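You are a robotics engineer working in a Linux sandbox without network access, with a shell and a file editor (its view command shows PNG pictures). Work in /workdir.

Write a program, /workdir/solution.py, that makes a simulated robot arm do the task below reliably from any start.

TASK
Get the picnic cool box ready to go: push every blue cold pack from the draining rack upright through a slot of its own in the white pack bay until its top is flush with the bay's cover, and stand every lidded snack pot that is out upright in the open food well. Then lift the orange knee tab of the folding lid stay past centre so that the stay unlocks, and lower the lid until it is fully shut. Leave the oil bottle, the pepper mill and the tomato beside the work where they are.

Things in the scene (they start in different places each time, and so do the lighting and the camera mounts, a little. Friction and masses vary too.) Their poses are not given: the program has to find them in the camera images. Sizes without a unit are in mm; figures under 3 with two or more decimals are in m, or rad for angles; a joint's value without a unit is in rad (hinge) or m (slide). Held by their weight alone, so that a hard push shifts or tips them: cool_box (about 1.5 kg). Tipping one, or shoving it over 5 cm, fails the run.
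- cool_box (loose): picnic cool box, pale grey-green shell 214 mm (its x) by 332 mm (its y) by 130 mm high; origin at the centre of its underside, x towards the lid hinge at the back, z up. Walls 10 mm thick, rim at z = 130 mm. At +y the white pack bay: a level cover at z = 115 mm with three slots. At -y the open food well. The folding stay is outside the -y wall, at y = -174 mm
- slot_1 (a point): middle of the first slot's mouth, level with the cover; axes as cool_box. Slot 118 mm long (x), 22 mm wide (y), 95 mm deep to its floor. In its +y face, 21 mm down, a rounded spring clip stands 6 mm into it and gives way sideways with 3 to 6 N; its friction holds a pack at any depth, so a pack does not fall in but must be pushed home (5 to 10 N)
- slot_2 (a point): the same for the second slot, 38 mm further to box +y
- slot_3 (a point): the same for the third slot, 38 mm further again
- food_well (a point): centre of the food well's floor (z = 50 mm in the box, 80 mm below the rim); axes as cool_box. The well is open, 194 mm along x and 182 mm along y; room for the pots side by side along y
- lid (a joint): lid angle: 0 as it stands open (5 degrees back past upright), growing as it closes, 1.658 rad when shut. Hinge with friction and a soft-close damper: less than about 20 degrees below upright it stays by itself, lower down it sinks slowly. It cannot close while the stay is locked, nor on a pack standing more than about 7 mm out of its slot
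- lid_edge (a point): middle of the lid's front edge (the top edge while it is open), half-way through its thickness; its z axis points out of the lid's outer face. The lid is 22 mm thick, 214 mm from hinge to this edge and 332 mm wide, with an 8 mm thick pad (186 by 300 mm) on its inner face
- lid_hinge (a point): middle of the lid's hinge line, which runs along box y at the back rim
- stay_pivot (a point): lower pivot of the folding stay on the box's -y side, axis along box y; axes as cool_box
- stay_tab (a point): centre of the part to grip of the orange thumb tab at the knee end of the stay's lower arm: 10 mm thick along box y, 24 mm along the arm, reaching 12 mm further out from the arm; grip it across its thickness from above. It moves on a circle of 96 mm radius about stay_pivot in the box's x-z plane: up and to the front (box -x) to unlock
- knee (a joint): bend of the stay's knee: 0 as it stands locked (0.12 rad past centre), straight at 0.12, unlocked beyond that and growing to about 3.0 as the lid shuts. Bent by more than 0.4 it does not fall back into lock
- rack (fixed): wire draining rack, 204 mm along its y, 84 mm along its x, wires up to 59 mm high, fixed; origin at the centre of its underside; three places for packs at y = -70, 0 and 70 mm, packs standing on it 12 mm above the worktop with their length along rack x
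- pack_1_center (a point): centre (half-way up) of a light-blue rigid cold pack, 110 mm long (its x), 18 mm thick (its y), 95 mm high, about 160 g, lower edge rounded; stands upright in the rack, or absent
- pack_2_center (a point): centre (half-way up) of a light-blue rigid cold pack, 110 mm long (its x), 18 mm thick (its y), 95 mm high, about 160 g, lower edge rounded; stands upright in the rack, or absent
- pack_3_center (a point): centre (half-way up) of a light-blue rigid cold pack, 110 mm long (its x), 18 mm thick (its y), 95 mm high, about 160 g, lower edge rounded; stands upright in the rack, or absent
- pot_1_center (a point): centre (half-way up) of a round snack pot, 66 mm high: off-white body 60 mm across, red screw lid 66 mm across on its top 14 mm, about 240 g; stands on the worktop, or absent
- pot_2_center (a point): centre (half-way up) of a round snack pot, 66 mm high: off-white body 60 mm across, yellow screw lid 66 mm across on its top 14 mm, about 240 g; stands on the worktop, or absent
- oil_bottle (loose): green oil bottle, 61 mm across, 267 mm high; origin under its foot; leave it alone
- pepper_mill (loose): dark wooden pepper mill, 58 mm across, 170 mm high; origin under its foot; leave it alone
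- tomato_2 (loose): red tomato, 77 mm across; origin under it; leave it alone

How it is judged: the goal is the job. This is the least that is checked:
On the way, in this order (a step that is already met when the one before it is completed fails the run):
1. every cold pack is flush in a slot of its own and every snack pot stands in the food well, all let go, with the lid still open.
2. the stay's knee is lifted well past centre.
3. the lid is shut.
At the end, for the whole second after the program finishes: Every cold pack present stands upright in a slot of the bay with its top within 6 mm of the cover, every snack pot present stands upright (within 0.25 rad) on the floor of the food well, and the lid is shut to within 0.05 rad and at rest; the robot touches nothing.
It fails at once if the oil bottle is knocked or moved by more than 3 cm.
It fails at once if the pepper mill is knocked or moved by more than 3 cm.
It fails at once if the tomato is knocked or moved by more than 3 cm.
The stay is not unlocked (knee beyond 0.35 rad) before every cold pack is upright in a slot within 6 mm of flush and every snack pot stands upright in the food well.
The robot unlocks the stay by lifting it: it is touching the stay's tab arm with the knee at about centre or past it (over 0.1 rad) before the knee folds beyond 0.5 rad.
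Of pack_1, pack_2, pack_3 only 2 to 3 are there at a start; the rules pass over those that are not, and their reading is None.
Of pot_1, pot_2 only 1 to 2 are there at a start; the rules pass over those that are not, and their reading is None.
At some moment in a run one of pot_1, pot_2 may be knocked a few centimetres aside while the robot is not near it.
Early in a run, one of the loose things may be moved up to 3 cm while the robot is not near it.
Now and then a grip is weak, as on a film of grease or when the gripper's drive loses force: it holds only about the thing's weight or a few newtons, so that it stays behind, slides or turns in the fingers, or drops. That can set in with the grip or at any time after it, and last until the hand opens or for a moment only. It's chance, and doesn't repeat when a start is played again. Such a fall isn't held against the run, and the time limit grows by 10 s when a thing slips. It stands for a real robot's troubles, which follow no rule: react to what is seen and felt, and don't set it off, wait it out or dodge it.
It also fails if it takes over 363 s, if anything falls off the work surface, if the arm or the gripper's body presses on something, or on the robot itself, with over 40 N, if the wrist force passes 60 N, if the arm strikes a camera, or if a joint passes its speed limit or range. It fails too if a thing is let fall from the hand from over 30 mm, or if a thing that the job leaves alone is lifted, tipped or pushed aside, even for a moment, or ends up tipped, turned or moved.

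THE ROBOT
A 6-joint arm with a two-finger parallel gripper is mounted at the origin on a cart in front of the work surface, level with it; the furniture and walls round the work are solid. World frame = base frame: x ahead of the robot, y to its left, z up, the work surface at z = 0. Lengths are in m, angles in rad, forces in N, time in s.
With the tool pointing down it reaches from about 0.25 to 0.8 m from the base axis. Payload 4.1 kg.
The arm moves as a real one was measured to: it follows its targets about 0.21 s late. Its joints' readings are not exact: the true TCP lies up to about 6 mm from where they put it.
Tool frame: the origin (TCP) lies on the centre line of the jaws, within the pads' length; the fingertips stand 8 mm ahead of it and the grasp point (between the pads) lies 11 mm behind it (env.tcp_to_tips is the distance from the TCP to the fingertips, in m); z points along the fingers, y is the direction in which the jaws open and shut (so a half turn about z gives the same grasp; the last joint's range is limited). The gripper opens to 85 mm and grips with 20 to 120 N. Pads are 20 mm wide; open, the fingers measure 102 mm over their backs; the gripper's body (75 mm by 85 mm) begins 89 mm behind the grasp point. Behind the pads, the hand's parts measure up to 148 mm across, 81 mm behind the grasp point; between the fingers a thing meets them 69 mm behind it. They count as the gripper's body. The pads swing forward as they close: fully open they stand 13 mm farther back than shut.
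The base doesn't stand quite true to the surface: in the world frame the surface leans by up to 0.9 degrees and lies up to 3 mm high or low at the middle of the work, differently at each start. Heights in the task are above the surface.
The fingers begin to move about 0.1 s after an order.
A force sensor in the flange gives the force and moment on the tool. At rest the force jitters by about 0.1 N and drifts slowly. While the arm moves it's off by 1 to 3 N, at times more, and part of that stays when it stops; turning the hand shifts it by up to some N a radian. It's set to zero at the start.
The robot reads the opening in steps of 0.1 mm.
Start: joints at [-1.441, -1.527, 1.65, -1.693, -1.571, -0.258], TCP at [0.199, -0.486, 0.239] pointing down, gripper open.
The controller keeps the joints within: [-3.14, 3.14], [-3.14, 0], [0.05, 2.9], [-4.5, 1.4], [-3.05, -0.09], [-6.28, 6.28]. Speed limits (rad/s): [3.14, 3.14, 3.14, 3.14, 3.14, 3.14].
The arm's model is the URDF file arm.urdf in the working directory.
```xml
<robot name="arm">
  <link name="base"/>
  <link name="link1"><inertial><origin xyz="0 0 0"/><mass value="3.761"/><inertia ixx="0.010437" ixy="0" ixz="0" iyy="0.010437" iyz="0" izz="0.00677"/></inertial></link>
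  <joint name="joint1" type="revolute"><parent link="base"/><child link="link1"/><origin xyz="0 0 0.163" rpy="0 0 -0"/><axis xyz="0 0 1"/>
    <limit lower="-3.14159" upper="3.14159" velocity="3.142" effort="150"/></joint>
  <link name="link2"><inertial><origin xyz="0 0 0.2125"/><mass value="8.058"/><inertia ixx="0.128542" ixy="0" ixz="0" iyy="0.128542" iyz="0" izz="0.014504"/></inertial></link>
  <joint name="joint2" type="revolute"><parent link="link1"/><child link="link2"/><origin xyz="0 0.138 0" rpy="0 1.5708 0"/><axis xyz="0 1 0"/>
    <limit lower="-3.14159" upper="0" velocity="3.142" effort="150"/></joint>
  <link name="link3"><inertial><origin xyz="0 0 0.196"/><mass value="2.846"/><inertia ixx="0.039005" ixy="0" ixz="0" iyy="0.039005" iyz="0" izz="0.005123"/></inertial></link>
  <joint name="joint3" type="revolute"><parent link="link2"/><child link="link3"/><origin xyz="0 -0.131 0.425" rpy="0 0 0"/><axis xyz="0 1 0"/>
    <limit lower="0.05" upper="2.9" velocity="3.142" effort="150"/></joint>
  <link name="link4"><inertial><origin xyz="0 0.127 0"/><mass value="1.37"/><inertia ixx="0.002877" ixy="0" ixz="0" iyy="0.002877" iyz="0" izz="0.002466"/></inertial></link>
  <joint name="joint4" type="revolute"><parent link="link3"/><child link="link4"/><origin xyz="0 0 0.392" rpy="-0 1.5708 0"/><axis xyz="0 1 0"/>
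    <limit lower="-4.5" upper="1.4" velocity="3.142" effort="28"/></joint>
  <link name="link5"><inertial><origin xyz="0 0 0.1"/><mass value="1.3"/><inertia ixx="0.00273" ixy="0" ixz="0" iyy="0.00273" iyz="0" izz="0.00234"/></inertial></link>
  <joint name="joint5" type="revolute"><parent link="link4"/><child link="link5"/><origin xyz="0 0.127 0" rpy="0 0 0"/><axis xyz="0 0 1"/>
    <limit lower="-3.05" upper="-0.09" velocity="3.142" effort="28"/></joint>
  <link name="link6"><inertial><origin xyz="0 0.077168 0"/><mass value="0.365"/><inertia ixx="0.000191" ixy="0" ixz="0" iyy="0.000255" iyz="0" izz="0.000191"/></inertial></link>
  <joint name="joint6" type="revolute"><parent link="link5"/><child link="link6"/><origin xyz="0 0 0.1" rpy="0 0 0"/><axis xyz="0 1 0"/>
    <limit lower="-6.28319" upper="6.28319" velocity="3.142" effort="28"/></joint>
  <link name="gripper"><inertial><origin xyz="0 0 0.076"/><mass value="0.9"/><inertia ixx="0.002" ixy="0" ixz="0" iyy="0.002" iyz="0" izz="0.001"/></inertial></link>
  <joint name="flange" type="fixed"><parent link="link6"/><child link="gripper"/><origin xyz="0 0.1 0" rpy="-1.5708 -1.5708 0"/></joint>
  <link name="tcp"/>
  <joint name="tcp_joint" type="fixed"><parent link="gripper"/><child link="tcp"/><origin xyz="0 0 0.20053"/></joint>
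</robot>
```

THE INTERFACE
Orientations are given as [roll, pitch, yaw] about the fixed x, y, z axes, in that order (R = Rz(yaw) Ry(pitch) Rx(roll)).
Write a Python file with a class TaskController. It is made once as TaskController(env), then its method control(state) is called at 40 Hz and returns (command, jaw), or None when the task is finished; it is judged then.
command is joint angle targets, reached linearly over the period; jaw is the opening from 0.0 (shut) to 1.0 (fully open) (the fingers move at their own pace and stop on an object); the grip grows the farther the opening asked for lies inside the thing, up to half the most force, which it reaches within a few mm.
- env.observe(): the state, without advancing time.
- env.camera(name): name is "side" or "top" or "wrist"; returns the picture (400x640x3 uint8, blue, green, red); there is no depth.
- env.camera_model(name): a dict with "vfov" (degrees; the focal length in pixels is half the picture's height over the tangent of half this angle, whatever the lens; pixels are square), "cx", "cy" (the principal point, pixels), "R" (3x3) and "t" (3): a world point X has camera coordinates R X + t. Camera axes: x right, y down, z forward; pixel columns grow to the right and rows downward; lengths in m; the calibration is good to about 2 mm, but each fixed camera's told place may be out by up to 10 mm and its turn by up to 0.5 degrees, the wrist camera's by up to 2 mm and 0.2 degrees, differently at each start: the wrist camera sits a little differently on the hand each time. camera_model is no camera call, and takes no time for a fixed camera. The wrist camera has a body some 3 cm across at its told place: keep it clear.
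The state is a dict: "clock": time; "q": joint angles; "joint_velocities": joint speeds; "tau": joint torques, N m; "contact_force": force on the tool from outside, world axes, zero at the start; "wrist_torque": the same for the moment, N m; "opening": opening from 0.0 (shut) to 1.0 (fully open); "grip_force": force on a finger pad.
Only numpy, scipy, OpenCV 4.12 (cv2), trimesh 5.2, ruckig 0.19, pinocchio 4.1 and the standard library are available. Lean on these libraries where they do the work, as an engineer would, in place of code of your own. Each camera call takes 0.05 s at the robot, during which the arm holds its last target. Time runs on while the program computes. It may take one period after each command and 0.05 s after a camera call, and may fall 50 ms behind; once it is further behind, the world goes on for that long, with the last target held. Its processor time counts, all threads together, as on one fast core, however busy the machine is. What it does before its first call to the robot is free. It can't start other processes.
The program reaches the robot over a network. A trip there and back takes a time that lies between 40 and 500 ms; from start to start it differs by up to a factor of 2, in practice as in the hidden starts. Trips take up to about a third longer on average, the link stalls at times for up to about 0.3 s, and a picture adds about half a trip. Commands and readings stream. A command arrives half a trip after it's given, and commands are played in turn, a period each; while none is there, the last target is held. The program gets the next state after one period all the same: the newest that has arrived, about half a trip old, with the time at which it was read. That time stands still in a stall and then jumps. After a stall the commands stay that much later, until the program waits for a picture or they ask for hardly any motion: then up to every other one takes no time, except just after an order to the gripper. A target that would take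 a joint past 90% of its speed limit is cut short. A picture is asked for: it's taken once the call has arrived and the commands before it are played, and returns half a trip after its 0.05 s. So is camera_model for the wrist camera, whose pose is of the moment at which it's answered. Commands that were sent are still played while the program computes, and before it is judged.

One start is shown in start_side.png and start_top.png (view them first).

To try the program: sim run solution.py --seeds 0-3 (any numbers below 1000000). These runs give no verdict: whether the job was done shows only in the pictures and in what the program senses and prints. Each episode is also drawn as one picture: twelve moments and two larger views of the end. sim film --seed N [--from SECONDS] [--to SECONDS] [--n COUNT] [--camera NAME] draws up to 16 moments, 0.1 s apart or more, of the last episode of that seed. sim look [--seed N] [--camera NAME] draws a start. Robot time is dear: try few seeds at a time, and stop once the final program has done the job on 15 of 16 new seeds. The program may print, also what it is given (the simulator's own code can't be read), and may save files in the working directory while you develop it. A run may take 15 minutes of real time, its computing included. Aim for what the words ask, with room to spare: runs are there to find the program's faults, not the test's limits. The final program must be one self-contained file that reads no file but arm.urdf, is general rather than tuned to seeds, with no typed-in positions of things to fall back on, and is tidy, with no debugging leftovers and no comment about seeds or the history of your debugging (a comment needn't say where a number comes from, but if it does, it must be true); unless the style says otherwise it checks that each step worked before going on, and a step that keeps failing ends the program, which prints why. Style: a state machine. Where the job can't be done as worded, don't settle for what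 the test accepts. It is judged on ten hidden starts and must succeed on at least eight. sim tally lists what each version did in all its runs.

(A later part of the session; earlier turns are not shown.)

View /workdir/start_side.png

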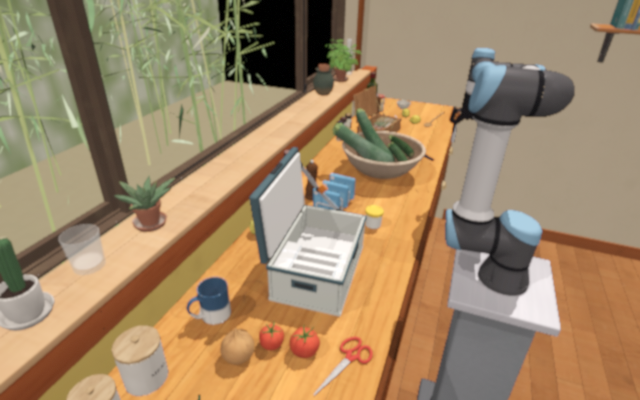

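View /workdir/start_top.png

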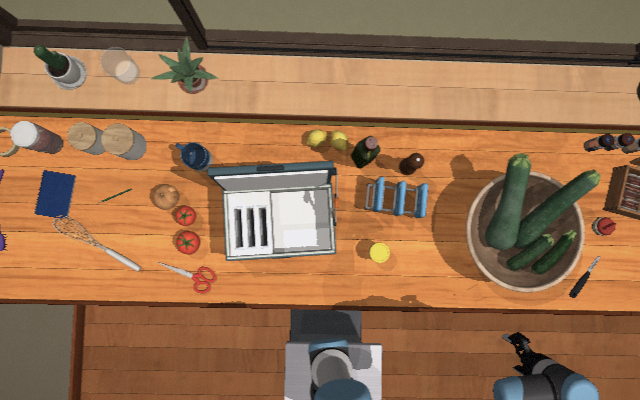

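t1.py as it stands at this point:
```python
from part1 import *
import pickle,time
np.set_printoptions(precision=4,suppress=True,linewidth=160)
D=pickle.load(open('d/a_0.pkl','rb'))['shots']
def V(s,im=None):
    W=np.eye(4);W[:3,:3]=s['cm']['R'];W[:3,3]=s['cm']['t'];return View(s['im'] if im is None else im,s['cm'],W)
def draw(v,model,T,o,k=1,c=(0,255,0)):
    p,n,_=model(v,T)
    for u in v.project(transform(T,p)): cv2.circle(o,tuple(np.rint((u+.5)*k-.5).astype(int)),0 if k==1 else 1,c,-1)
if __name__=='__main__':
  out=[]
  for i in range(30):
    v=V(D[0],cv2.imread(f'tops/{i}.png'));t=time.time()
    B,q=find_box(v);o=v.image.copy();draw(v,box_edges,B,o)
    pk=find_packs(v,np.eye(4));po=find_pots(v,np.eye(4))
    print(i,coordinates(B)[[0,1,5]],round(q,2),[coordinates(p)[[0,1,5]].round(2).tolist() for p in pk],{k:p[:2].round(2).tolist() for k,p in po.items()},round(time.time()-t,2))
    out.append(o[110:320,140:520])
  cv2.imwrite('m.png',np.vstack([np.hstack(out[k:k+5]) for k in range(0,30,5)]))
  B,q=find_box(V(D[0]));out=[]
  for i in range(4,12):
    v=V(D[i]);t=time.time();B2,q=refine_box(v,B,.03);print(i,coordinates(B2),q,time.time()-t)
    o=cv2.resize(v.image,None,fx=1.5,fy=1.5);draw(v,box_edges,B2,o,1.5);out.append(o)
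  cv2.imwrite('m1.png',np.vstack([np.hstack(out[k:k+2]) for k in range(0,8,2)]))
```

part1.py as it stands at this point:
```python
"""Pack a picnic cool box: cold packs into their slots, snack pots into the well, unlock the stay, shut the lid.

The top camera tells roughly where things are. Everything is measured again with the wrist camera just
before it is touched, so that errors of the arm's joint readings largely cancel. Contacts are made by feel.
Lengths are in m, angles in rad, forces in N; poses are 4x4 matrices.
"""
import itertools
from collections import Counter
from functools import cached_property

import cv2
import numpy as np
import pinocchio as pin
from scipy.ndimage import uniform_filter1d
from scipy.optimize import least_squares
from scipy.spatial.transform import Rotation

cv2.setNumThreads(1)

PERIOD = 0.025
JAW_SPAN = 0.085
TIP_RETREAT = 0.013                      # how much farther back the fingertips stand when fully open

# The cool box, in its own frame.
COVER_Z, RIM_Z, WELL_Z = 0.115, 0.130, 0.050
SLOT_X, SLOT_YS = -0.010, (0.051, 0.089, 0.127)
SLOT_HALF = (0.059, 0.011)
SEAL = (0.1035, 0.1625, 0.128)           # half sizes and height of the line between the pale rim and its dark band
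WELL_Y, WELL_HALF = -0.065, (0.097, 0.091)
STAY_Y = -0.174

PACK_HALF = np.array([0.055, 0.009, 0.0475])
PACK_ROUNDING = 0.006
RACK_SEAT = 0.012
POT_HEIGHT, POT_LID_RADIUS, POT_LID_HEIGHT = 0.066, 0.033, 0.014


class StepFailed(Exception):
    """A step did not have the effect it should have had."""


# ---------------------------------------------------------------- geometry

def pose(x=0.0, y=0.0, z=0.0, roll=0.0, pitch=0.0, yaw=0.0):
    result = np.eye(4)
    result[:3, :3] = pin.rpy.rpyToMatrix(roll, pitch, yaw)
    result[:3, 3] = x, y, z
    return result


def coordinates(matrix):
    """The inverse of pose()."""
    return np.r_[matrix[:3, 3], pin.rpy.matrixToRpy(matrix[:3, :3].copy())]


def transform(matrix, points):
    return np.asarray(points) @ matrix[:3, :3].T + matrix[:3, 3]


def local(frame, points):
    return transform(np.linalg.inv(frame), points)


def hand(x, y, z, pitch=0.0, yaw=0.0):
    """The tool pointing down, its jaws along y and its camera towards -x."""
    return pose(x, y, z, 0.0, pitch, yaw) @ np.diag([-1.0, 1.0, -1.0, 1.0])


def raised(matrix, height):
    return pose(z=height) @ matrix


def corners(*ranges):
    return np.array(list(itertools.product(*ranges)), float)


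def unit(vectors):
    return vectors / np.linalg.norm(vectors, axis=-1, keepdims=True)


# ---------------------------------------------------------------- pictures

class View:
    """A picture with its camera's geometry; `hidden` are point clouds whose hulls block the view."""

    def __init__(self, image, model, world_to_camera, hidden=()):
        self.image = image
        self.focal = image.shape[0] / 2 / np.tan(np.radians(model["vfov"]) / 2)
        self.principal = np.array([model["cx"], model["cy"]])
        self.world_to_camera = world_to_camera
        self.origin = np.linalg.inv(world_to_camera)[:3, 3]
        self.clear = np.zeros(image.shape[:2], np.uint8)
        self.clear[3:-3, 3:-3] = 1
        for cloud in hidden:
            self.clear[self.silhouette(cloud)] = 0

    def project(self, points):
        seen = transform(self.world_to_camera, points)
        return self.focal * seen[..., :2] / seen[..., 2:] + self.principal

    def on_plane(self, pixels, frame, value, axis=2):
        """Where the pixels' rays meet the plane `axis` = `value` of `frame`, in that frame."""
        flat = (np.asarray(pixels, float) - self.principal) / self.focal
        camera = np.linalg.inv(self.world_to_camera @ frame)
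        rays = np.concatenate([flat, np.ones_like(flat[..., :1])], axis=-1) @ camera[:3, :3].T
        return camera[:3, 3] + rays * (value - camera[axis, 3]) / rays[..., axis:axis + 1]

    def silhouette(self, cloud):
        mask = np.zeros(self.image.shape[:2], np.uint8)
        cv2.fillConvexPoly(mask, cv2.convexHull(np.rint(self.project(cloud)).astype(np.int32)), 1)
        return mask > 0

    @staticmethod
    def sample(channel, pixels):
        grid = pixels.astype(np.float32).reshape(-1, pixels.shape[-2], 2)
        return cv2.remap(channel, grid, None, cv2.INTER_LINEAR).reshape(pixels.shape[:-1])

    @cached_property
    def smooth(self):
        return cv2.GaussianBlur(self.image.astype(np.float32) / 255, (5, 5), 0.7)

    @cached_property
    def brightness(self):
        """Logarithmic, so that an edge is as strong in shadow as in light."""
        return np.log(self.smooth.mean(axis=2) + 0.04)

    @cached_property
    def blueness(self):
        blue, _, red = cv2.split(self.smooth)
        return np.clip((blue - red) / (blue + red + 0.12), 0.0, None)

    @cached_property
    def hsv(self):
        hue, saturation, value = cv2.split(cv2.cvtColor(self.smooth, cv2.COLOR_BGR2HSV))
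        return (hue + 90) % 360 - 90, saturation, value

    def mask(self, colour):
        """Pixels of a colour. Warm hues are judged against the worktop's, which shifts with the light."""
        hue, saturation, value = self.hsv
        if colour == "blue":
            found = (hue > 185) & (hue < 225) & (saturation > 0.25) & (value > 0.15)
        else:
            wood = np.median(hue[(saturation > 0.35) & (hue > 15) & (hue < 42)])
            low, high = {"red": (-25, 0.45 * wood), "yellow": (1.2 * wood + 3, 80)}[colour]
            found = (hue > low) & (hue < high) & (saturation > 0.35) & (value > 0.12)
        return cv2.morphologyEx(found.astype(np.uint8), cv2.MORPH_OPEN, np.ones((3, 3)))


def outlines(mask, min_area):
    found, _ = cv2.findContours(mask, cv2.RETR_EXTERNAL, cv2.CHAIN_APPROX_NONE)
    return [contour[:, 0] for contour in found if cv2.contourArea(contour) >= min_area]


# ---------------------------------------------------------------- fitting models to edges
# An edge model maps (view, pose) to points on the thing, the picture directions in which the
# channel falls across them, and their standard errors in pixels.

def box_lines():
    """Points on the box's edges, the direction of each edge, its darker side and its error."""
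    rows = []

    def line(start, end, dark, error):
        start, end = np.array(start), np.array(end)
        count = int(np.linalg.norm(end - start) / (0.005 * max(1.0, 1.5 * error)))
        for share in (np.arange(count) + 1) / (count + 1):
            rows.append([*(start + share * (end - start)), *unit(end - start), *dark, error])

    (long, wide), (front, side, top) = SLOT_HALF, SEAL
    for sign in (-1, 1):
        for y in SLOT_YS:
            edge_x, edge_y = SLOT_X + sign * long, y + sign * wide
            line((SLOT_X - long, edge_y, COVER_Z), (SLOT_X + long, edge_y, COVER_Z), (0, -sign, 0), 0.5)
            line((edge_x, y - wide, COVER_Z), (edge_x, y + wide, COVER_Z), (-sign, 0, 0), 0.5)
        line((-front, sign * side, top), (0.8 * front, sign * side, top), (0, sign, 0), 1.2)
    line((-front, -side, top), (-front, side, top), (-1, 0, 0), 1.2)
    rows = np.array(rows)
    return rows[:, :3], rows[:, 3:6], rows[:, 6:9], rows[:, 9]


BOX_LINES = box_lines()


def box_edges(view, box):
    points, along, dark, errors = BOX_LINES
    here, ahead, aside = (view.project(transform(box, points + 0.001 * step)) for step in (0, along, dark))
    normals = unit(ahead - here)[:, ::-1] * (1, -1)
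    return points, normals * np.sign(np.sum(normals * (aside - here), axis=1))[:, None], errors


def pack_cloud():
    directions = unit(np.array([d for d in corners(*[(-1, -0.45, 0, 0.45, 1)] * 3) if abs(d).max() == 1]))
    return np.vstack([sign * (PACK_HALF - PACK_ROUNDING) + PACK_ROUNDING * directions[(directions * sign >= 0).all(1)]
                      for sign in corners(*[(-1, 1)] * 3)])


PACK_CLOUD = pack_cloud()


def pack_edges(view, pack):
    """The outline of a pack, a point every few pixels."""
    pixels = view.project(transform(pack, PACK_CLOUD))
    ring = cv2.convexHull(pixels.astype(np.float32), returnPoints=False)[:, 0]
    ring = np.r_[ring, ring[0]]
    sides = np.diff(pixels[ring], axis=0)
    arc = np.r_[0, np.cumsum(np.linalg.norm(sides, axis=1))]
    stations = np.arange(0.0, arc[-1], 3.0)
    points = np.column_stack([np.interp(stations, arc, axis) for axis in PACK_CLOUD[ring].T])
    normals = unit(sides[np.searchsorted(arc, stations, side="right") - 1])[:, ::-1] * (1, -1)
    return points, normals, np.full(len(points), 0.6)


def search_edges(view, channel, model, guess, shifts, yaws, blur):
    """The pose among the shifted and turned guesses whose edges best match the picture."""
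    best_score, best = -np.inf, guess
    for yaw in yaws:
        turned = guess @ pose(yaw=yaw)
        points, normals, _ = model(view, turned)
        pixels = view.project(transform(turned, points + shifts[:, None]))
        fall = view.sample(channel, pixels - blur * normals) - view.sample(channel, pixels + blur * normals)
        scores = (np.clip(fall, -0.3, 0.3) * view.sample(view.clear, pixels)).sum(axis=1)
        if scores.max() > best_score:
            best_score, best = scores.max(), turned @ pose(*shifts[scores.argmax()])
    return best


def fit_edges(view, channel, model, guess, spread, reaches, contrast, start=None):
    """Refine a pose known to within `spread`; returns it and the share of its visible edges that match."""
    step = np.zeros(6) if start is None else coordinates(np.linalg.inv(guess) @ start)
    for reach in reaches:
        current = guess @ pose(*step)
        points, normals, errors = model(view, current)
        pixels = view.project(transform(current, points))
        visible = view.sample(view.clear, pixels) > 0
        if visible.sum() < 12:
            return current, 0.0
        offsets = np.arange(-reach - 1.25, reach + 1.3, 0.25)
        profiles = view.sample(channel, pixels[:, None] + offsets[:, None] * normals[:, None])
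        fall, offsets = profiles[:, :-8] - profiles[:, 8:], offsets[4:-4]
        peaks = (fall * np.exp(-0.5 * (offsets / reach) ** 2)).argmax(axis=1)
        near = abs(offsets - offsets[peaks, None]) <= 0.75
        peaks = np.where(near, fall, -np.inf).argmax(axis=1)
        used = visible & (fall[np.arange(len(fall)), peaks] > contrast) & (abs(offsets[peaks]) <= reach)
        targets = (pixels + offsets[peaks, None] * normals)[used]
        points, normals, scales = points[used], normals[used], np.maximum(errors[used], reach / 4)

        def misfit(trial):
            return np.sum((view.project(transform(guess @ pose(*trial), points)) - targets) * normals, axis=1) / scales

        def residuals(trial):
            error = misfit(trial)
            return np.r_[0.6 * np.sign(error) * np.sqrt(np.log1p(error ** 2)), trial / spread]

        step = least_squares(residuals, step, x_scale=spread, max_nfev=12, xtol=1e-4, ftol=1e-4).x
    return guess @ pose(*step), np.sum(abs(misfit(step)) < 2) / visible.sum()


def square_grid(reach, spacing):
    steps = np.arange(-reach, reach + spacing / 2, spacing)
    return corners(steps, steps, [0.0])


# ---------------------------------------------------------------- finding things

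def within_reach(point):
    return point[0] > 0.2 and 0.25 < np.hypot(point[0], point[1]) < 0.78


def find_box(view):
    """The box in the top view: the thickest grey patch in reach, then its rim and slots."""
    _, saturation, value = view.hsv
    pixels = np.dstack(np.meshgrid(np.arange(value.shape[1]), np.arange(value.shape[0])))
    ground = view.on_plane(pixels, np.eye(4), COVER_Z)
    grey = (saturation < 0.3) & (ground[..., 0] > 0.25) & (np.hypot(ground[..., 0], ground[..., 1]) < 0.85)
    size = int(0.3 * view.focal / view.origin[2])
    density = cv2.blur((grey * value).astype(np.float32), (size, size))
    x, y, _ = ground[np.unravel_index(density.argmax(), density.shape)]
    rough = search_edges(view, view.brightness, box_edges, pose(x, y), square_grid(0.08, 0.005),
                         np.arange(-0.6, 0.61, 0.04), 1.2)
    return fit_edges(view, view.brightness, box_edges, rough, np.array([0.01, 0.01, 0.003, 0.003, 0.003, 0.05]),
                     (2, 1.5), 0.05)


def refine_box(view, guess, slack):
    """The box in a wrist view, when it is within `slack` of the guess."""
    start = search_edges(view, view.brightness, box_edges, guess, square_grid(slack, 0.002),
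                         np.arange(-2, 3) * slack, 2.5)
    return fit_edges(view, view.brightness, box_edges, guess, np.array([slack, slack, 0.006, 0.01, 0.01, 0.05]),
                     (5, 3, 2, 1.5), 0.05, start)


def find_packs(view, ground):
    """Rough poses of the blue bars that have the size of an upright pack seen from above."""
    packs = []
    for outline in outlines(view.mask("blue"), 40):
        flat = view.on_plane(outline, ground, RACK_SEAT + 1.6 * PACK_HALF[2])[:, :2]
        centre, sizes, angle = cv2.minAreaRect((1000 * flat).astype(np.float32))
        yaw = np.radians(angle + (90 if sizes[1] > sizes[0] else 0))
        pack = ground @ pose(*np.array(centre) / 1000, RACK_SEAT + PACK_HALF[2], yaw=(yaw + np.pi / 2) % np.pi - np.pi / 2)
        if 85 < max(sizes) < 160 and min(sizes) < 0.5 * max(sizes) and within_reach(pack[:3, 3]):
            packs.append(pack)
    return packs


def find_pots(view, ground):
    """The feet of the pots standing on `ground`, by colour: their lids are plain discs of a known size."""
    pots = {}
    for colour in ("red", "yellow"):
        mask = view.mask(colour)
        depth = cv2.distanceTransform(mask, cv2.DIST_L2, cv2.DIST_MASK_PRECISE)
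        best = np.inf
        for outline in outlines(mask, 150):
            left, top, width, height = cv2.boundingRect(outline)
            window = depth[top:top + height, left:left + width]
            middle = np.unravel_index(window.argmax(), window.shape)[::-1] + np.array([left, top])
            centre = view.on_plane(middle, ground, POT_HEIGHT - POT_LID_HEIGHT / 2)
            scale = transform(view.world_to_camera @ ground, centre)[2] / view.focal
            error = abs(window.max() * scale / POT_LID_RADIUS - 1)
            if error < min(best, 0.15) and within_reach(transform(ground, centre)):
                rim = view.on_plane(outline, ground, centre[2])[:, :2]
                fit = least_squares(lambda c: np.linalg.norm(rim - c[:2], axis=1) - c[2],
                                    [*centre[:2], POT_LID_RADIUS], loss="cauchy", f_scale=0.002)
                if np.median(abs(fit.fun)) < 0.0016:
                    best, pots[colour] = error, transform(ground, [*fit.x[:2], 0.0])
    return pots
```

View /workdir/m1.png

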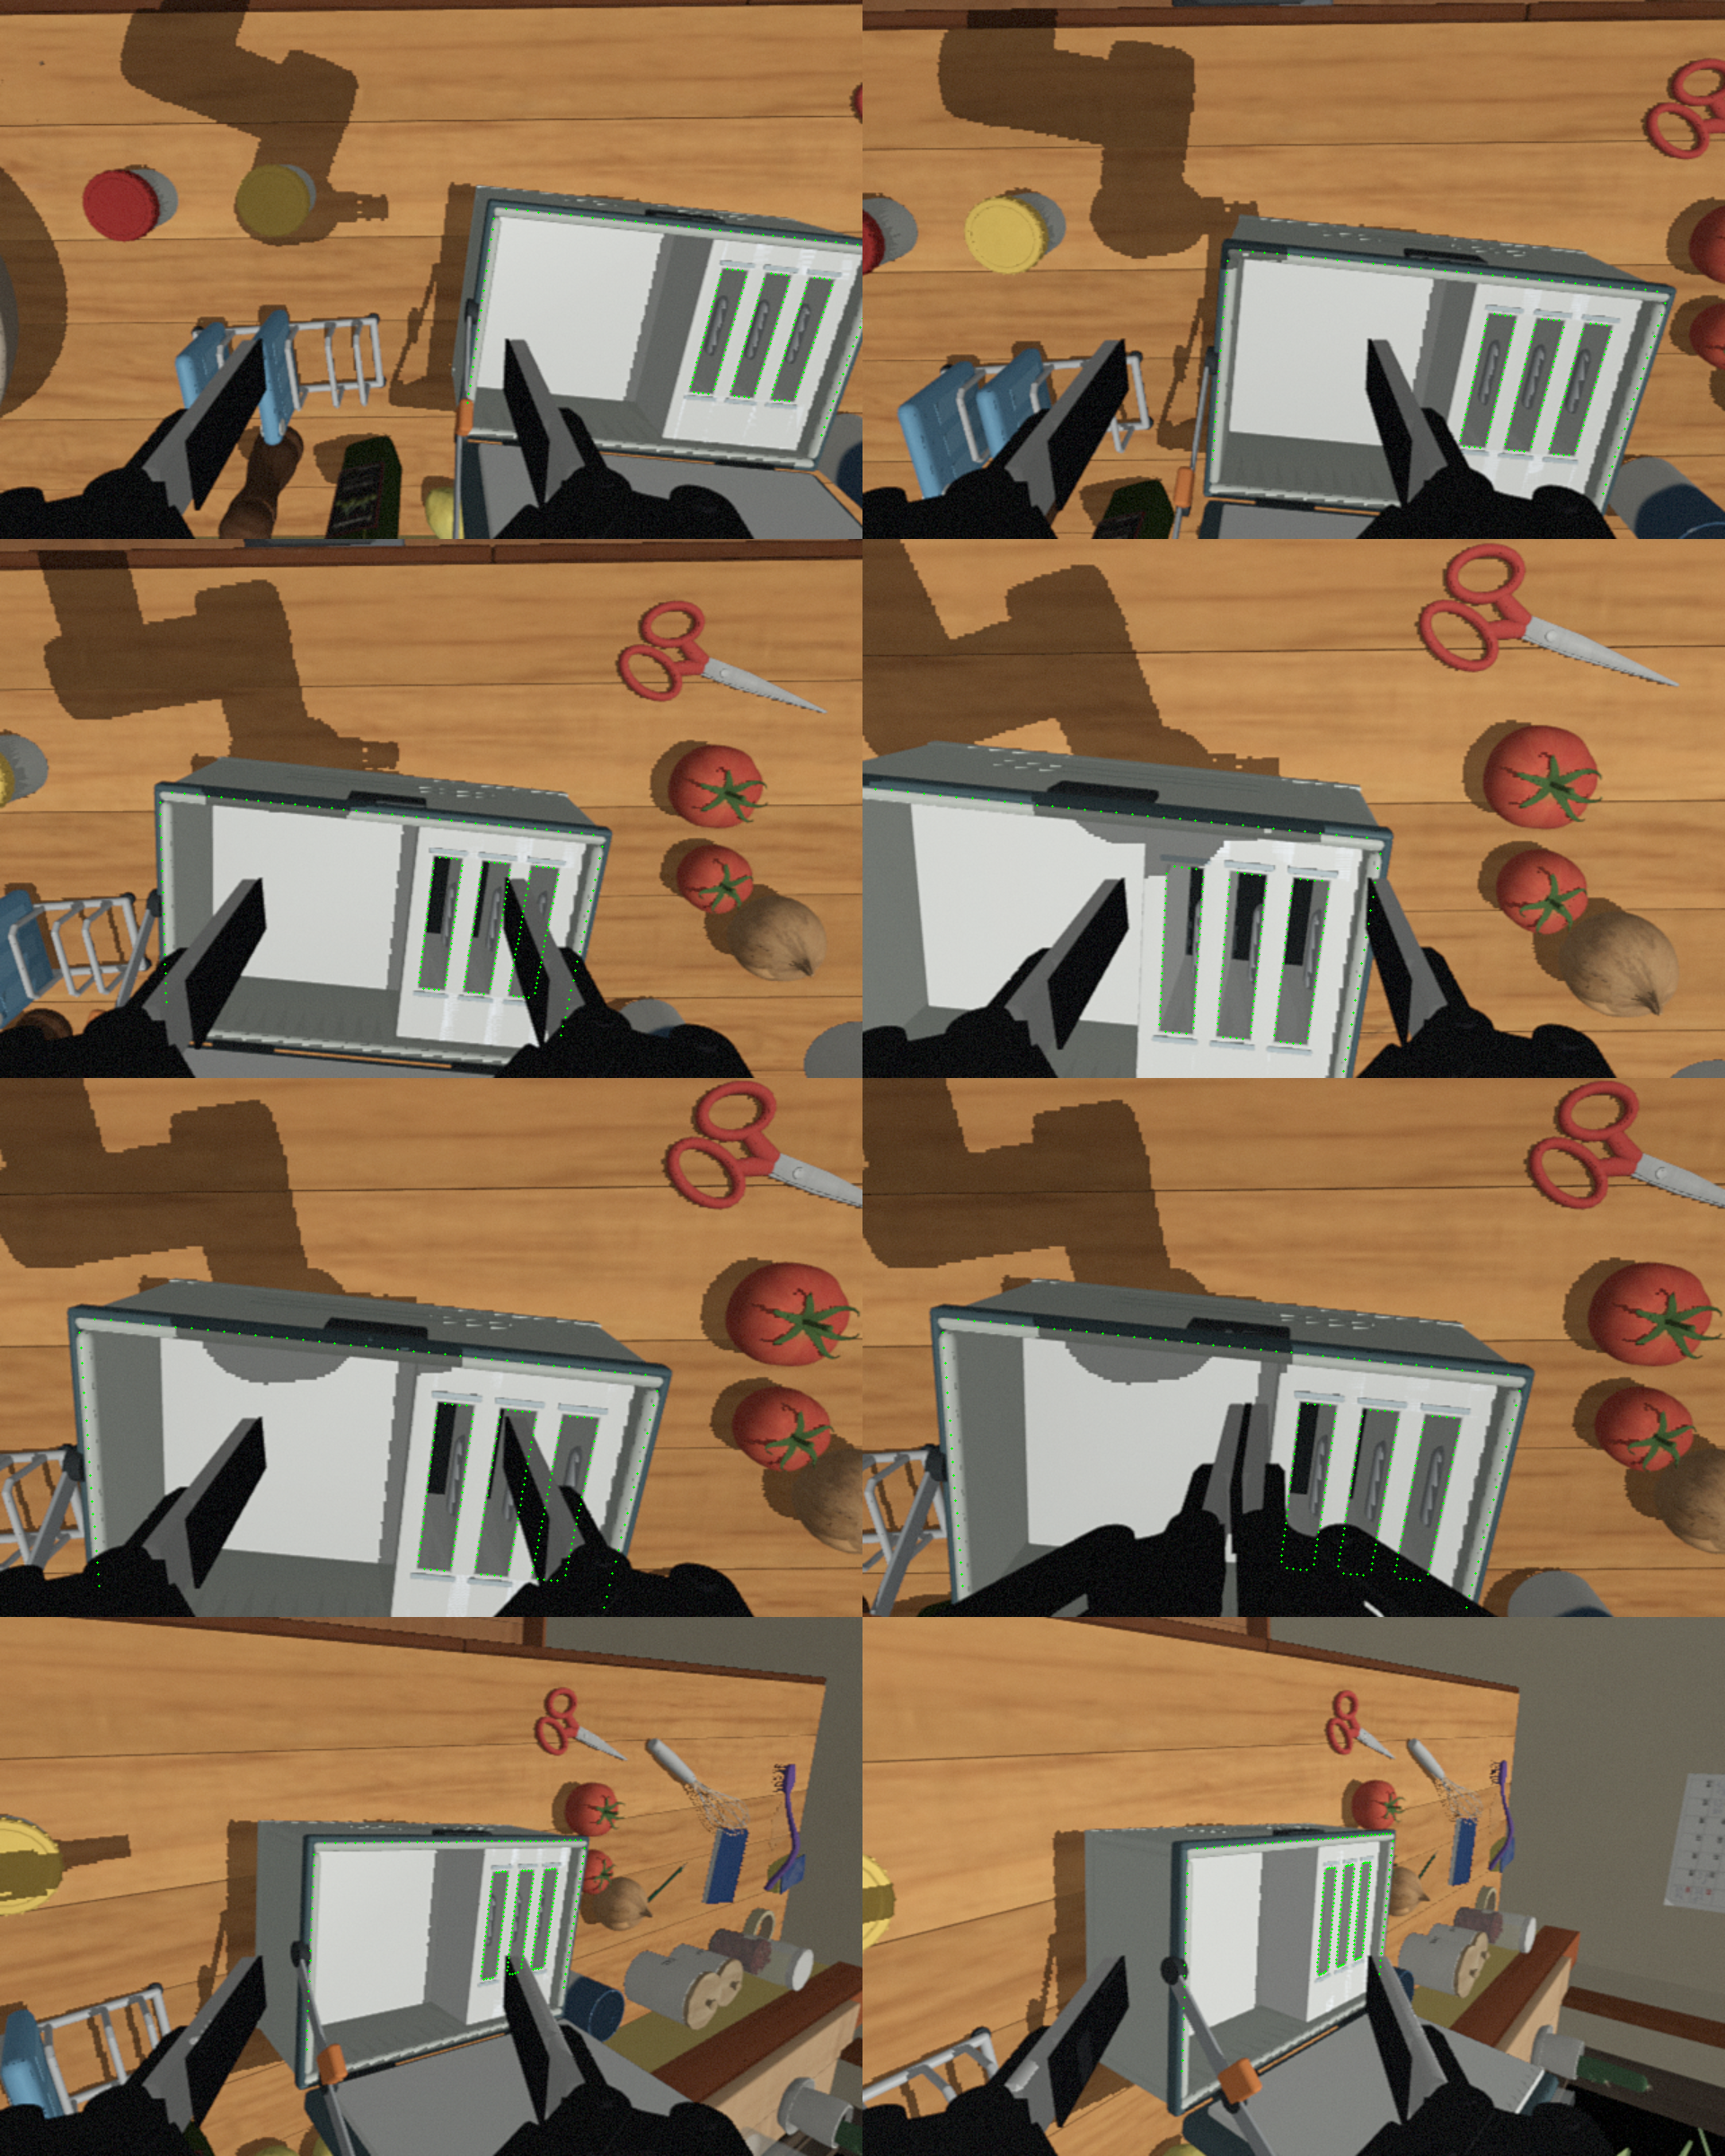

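```bash
cd /workdir; cat > t2.py <<'E'
from t1 import *
import part1
B0,q=find_box(V(D[0]))
vs={i:V(D[i]) for i in range(4,12)}
Bs={i:refine_box(v,B0,.03)[0] for i,v in vs.items()}
for v in vs.values(): v.__dict__['brightness']=v.smooth.mean(2)
for seal in itertools.product((.1035,.105),(.1625,.164,.1655),(.126,.128,.130)):
    part1.SEAL=seal; part1.BOX_LINES=box_lines(); part1.BOX_LINES[3][:]=.4
    R=[fit_edges(v,v.brightness,box_edges,Bs[i],np.array([.01,.01,.01,.02,.02,.05]),(3,2,1.5),.03) for i,v in vs.items()]
    print(seal,round(np.mean([r[1] for r in R]),3),np.mean([coordinates(r[0]) for r in R],0),np.std([coordinates(r[0]) for r in R],0))
out=[]
for i in (10,11):
    gz,gx=np.meshgrid(np.arange(360,100,-.25)/1e3,np.arange(-60,160,.25)/1e3,indexing='ij')
    v=vs[i];uv=v.project(transform(Bs[i],np.dstack([gx,gx*0-.177,gz]))).astype('f4')
    im=cv2.remap(v.image,uv,None,cv2.INTER_CUBIC)
    for x in range(-60,160,20): cv2.line(im,((x+60)*4,0),((x+60)*4,2000),(0,150,0));cv2.putText(im,str(x),((x+60)*4,12),0,.5,(0,255,255))
    for z in range(100,360,20): cv2.line(im,(0,(360-z)*4),(2000,(360-z)*4),(0,150,0));cv2.putText(im,str(z),(0,(360-z)*4),0,.5,(0,255,255))
    out.append(im)
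cv2.imwrite('m.png',np.hstack(out))
E
python t2.py
```

View /workdir/m.png

```text
(0.1035, 0.1625, 0.126) 0.787 [ 0.5692  0.1772  0.0067  0.0032  0.0061 -0.1044] [0.0019 0.0012 0.0028 0.0072 0.0103 0.0032]
(0.1035, 0.1625, 0.128) 0.808 [ 0.5691  0.177   0.007   0.0045  0.0034 -0.1046] [0.0016 0.0012 0.0024 0.0067 0.008  0.0026]
(0.1035, 0.1625, 0.13) 0.874 [ 0.569   0.1767  0.0074  0.0064  0.0004 -0.1045] [0.0014 0.0014 0.0017 0.0035 0.0054 0.0021]
(0.1035, 0.164, 0.126) 0.812 [ 0.5699  0.1781  0.006   0.0043  0.0036 -0.1055] [0.0016 0.0009 0.0033 0.0057 0.0122 0.003 ]
(0.1035, 0.164, 0.128) 0.861 [ 0.5701  0.178   0.0058  0.0076 -0.0003 -0.1049] [0.0013 0.0004 0.0026 0.0047 0.0083 0.0026]
(0.1035, 0.164, 0.13) 0.899 [ 0.5702  0.1773  0.0059  0.0055 -0.0037 -0.1054] [0.0015 0.0009 0.0015 0.0019 0.004  0.0018]
(0.1035, 0.1655, 0.126) 0.835 [ 0.571   0.1791  0.0042  0.0099  0.0002 -0.1047] [0.0012 0.002  0.0038 0.0081 0.0097 0.0025]
(0.1035, 0.1655, 0.128) 0.859 [ 0.5711  0.1788  0.0042  0.007  -0.0033 -0.1056] [0.0011 0.001  0.0028 0.0053 0.0071 0.0024]
(0.1035, 0.1655, 0.13) 0.849 [ 0.5707  0.1783  0.0048  0.0093 -0.0045 -0.1051] [0.0012 0.0013 0.002  0.005  0.0052 0.0025]
(0.105, 0.1625, 0.126) 0.742 [ 0.5693  0.1782  0.0057  0.0064  0.0151 -0.1005] [0.0026 0.0023 0.0036 0.0092 0.0142 0.0059]
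(0.105, 0.1625, 0.128) 0.759 [ 0.5695  0.1777  0.0064  0.0058  0.0106 -0.1027] [0.0025 0.0019 0.0033 0.0089 0.0125 0.0045]
(0.105, 0.1625, 0.13) 0.832 [ 0.5693  0.1772  0.007   0.0069  0.0077 -0.1025] [0.0021 0.0012 0.0025 0.0062 0.01   0.0043]
(0.105, 0.164, 0.126) 0.757 [ 0.5701  0.1791  0.0052  0.0079  0.0083 -0.1025] [0.0023 0.0022 0.0043 0.0056 0.0172 0.0045]
(0.105, 0.164, 0.128) 0.821 [ 0.5709  0.1789  0.005   0.0097  0.0057 -0.1035] [0.0018 0.0016 0.0035 0.0063 0.0117 0.0034]
(0.105, 0.164, 0.13) 0.856 [ 0.5707  0.178   0.0051  0.0065  0.0031 -0.1038] [0.0019 0.0008 0.0023 0.0047 0.0085 0.003 ]
(0.105, 0.1655, 0.126) 0.797 [ 0.5716  0.1798  0.0036  0.0121  0.0036 -0.104 ] [0.0018 0.0023 0.0044 0.0084 0.015  0.0029]
(0.105, 0.1655, 0.128) 0.828 [ 0.5718  0.1797  0.0033  0.0092  0.0032 -0.1044] [0.0018 0.0021 0.0035 0.0068 0.0112 0.003 ]
(0.105, 0.1655, 0.13) 0.812 [ 0.5712  0.1793  0.0038  0.0118  0.0031 -0.1036] [0.0016 0.0005 0.0026 0.0025 0.0093 0.0021]
```

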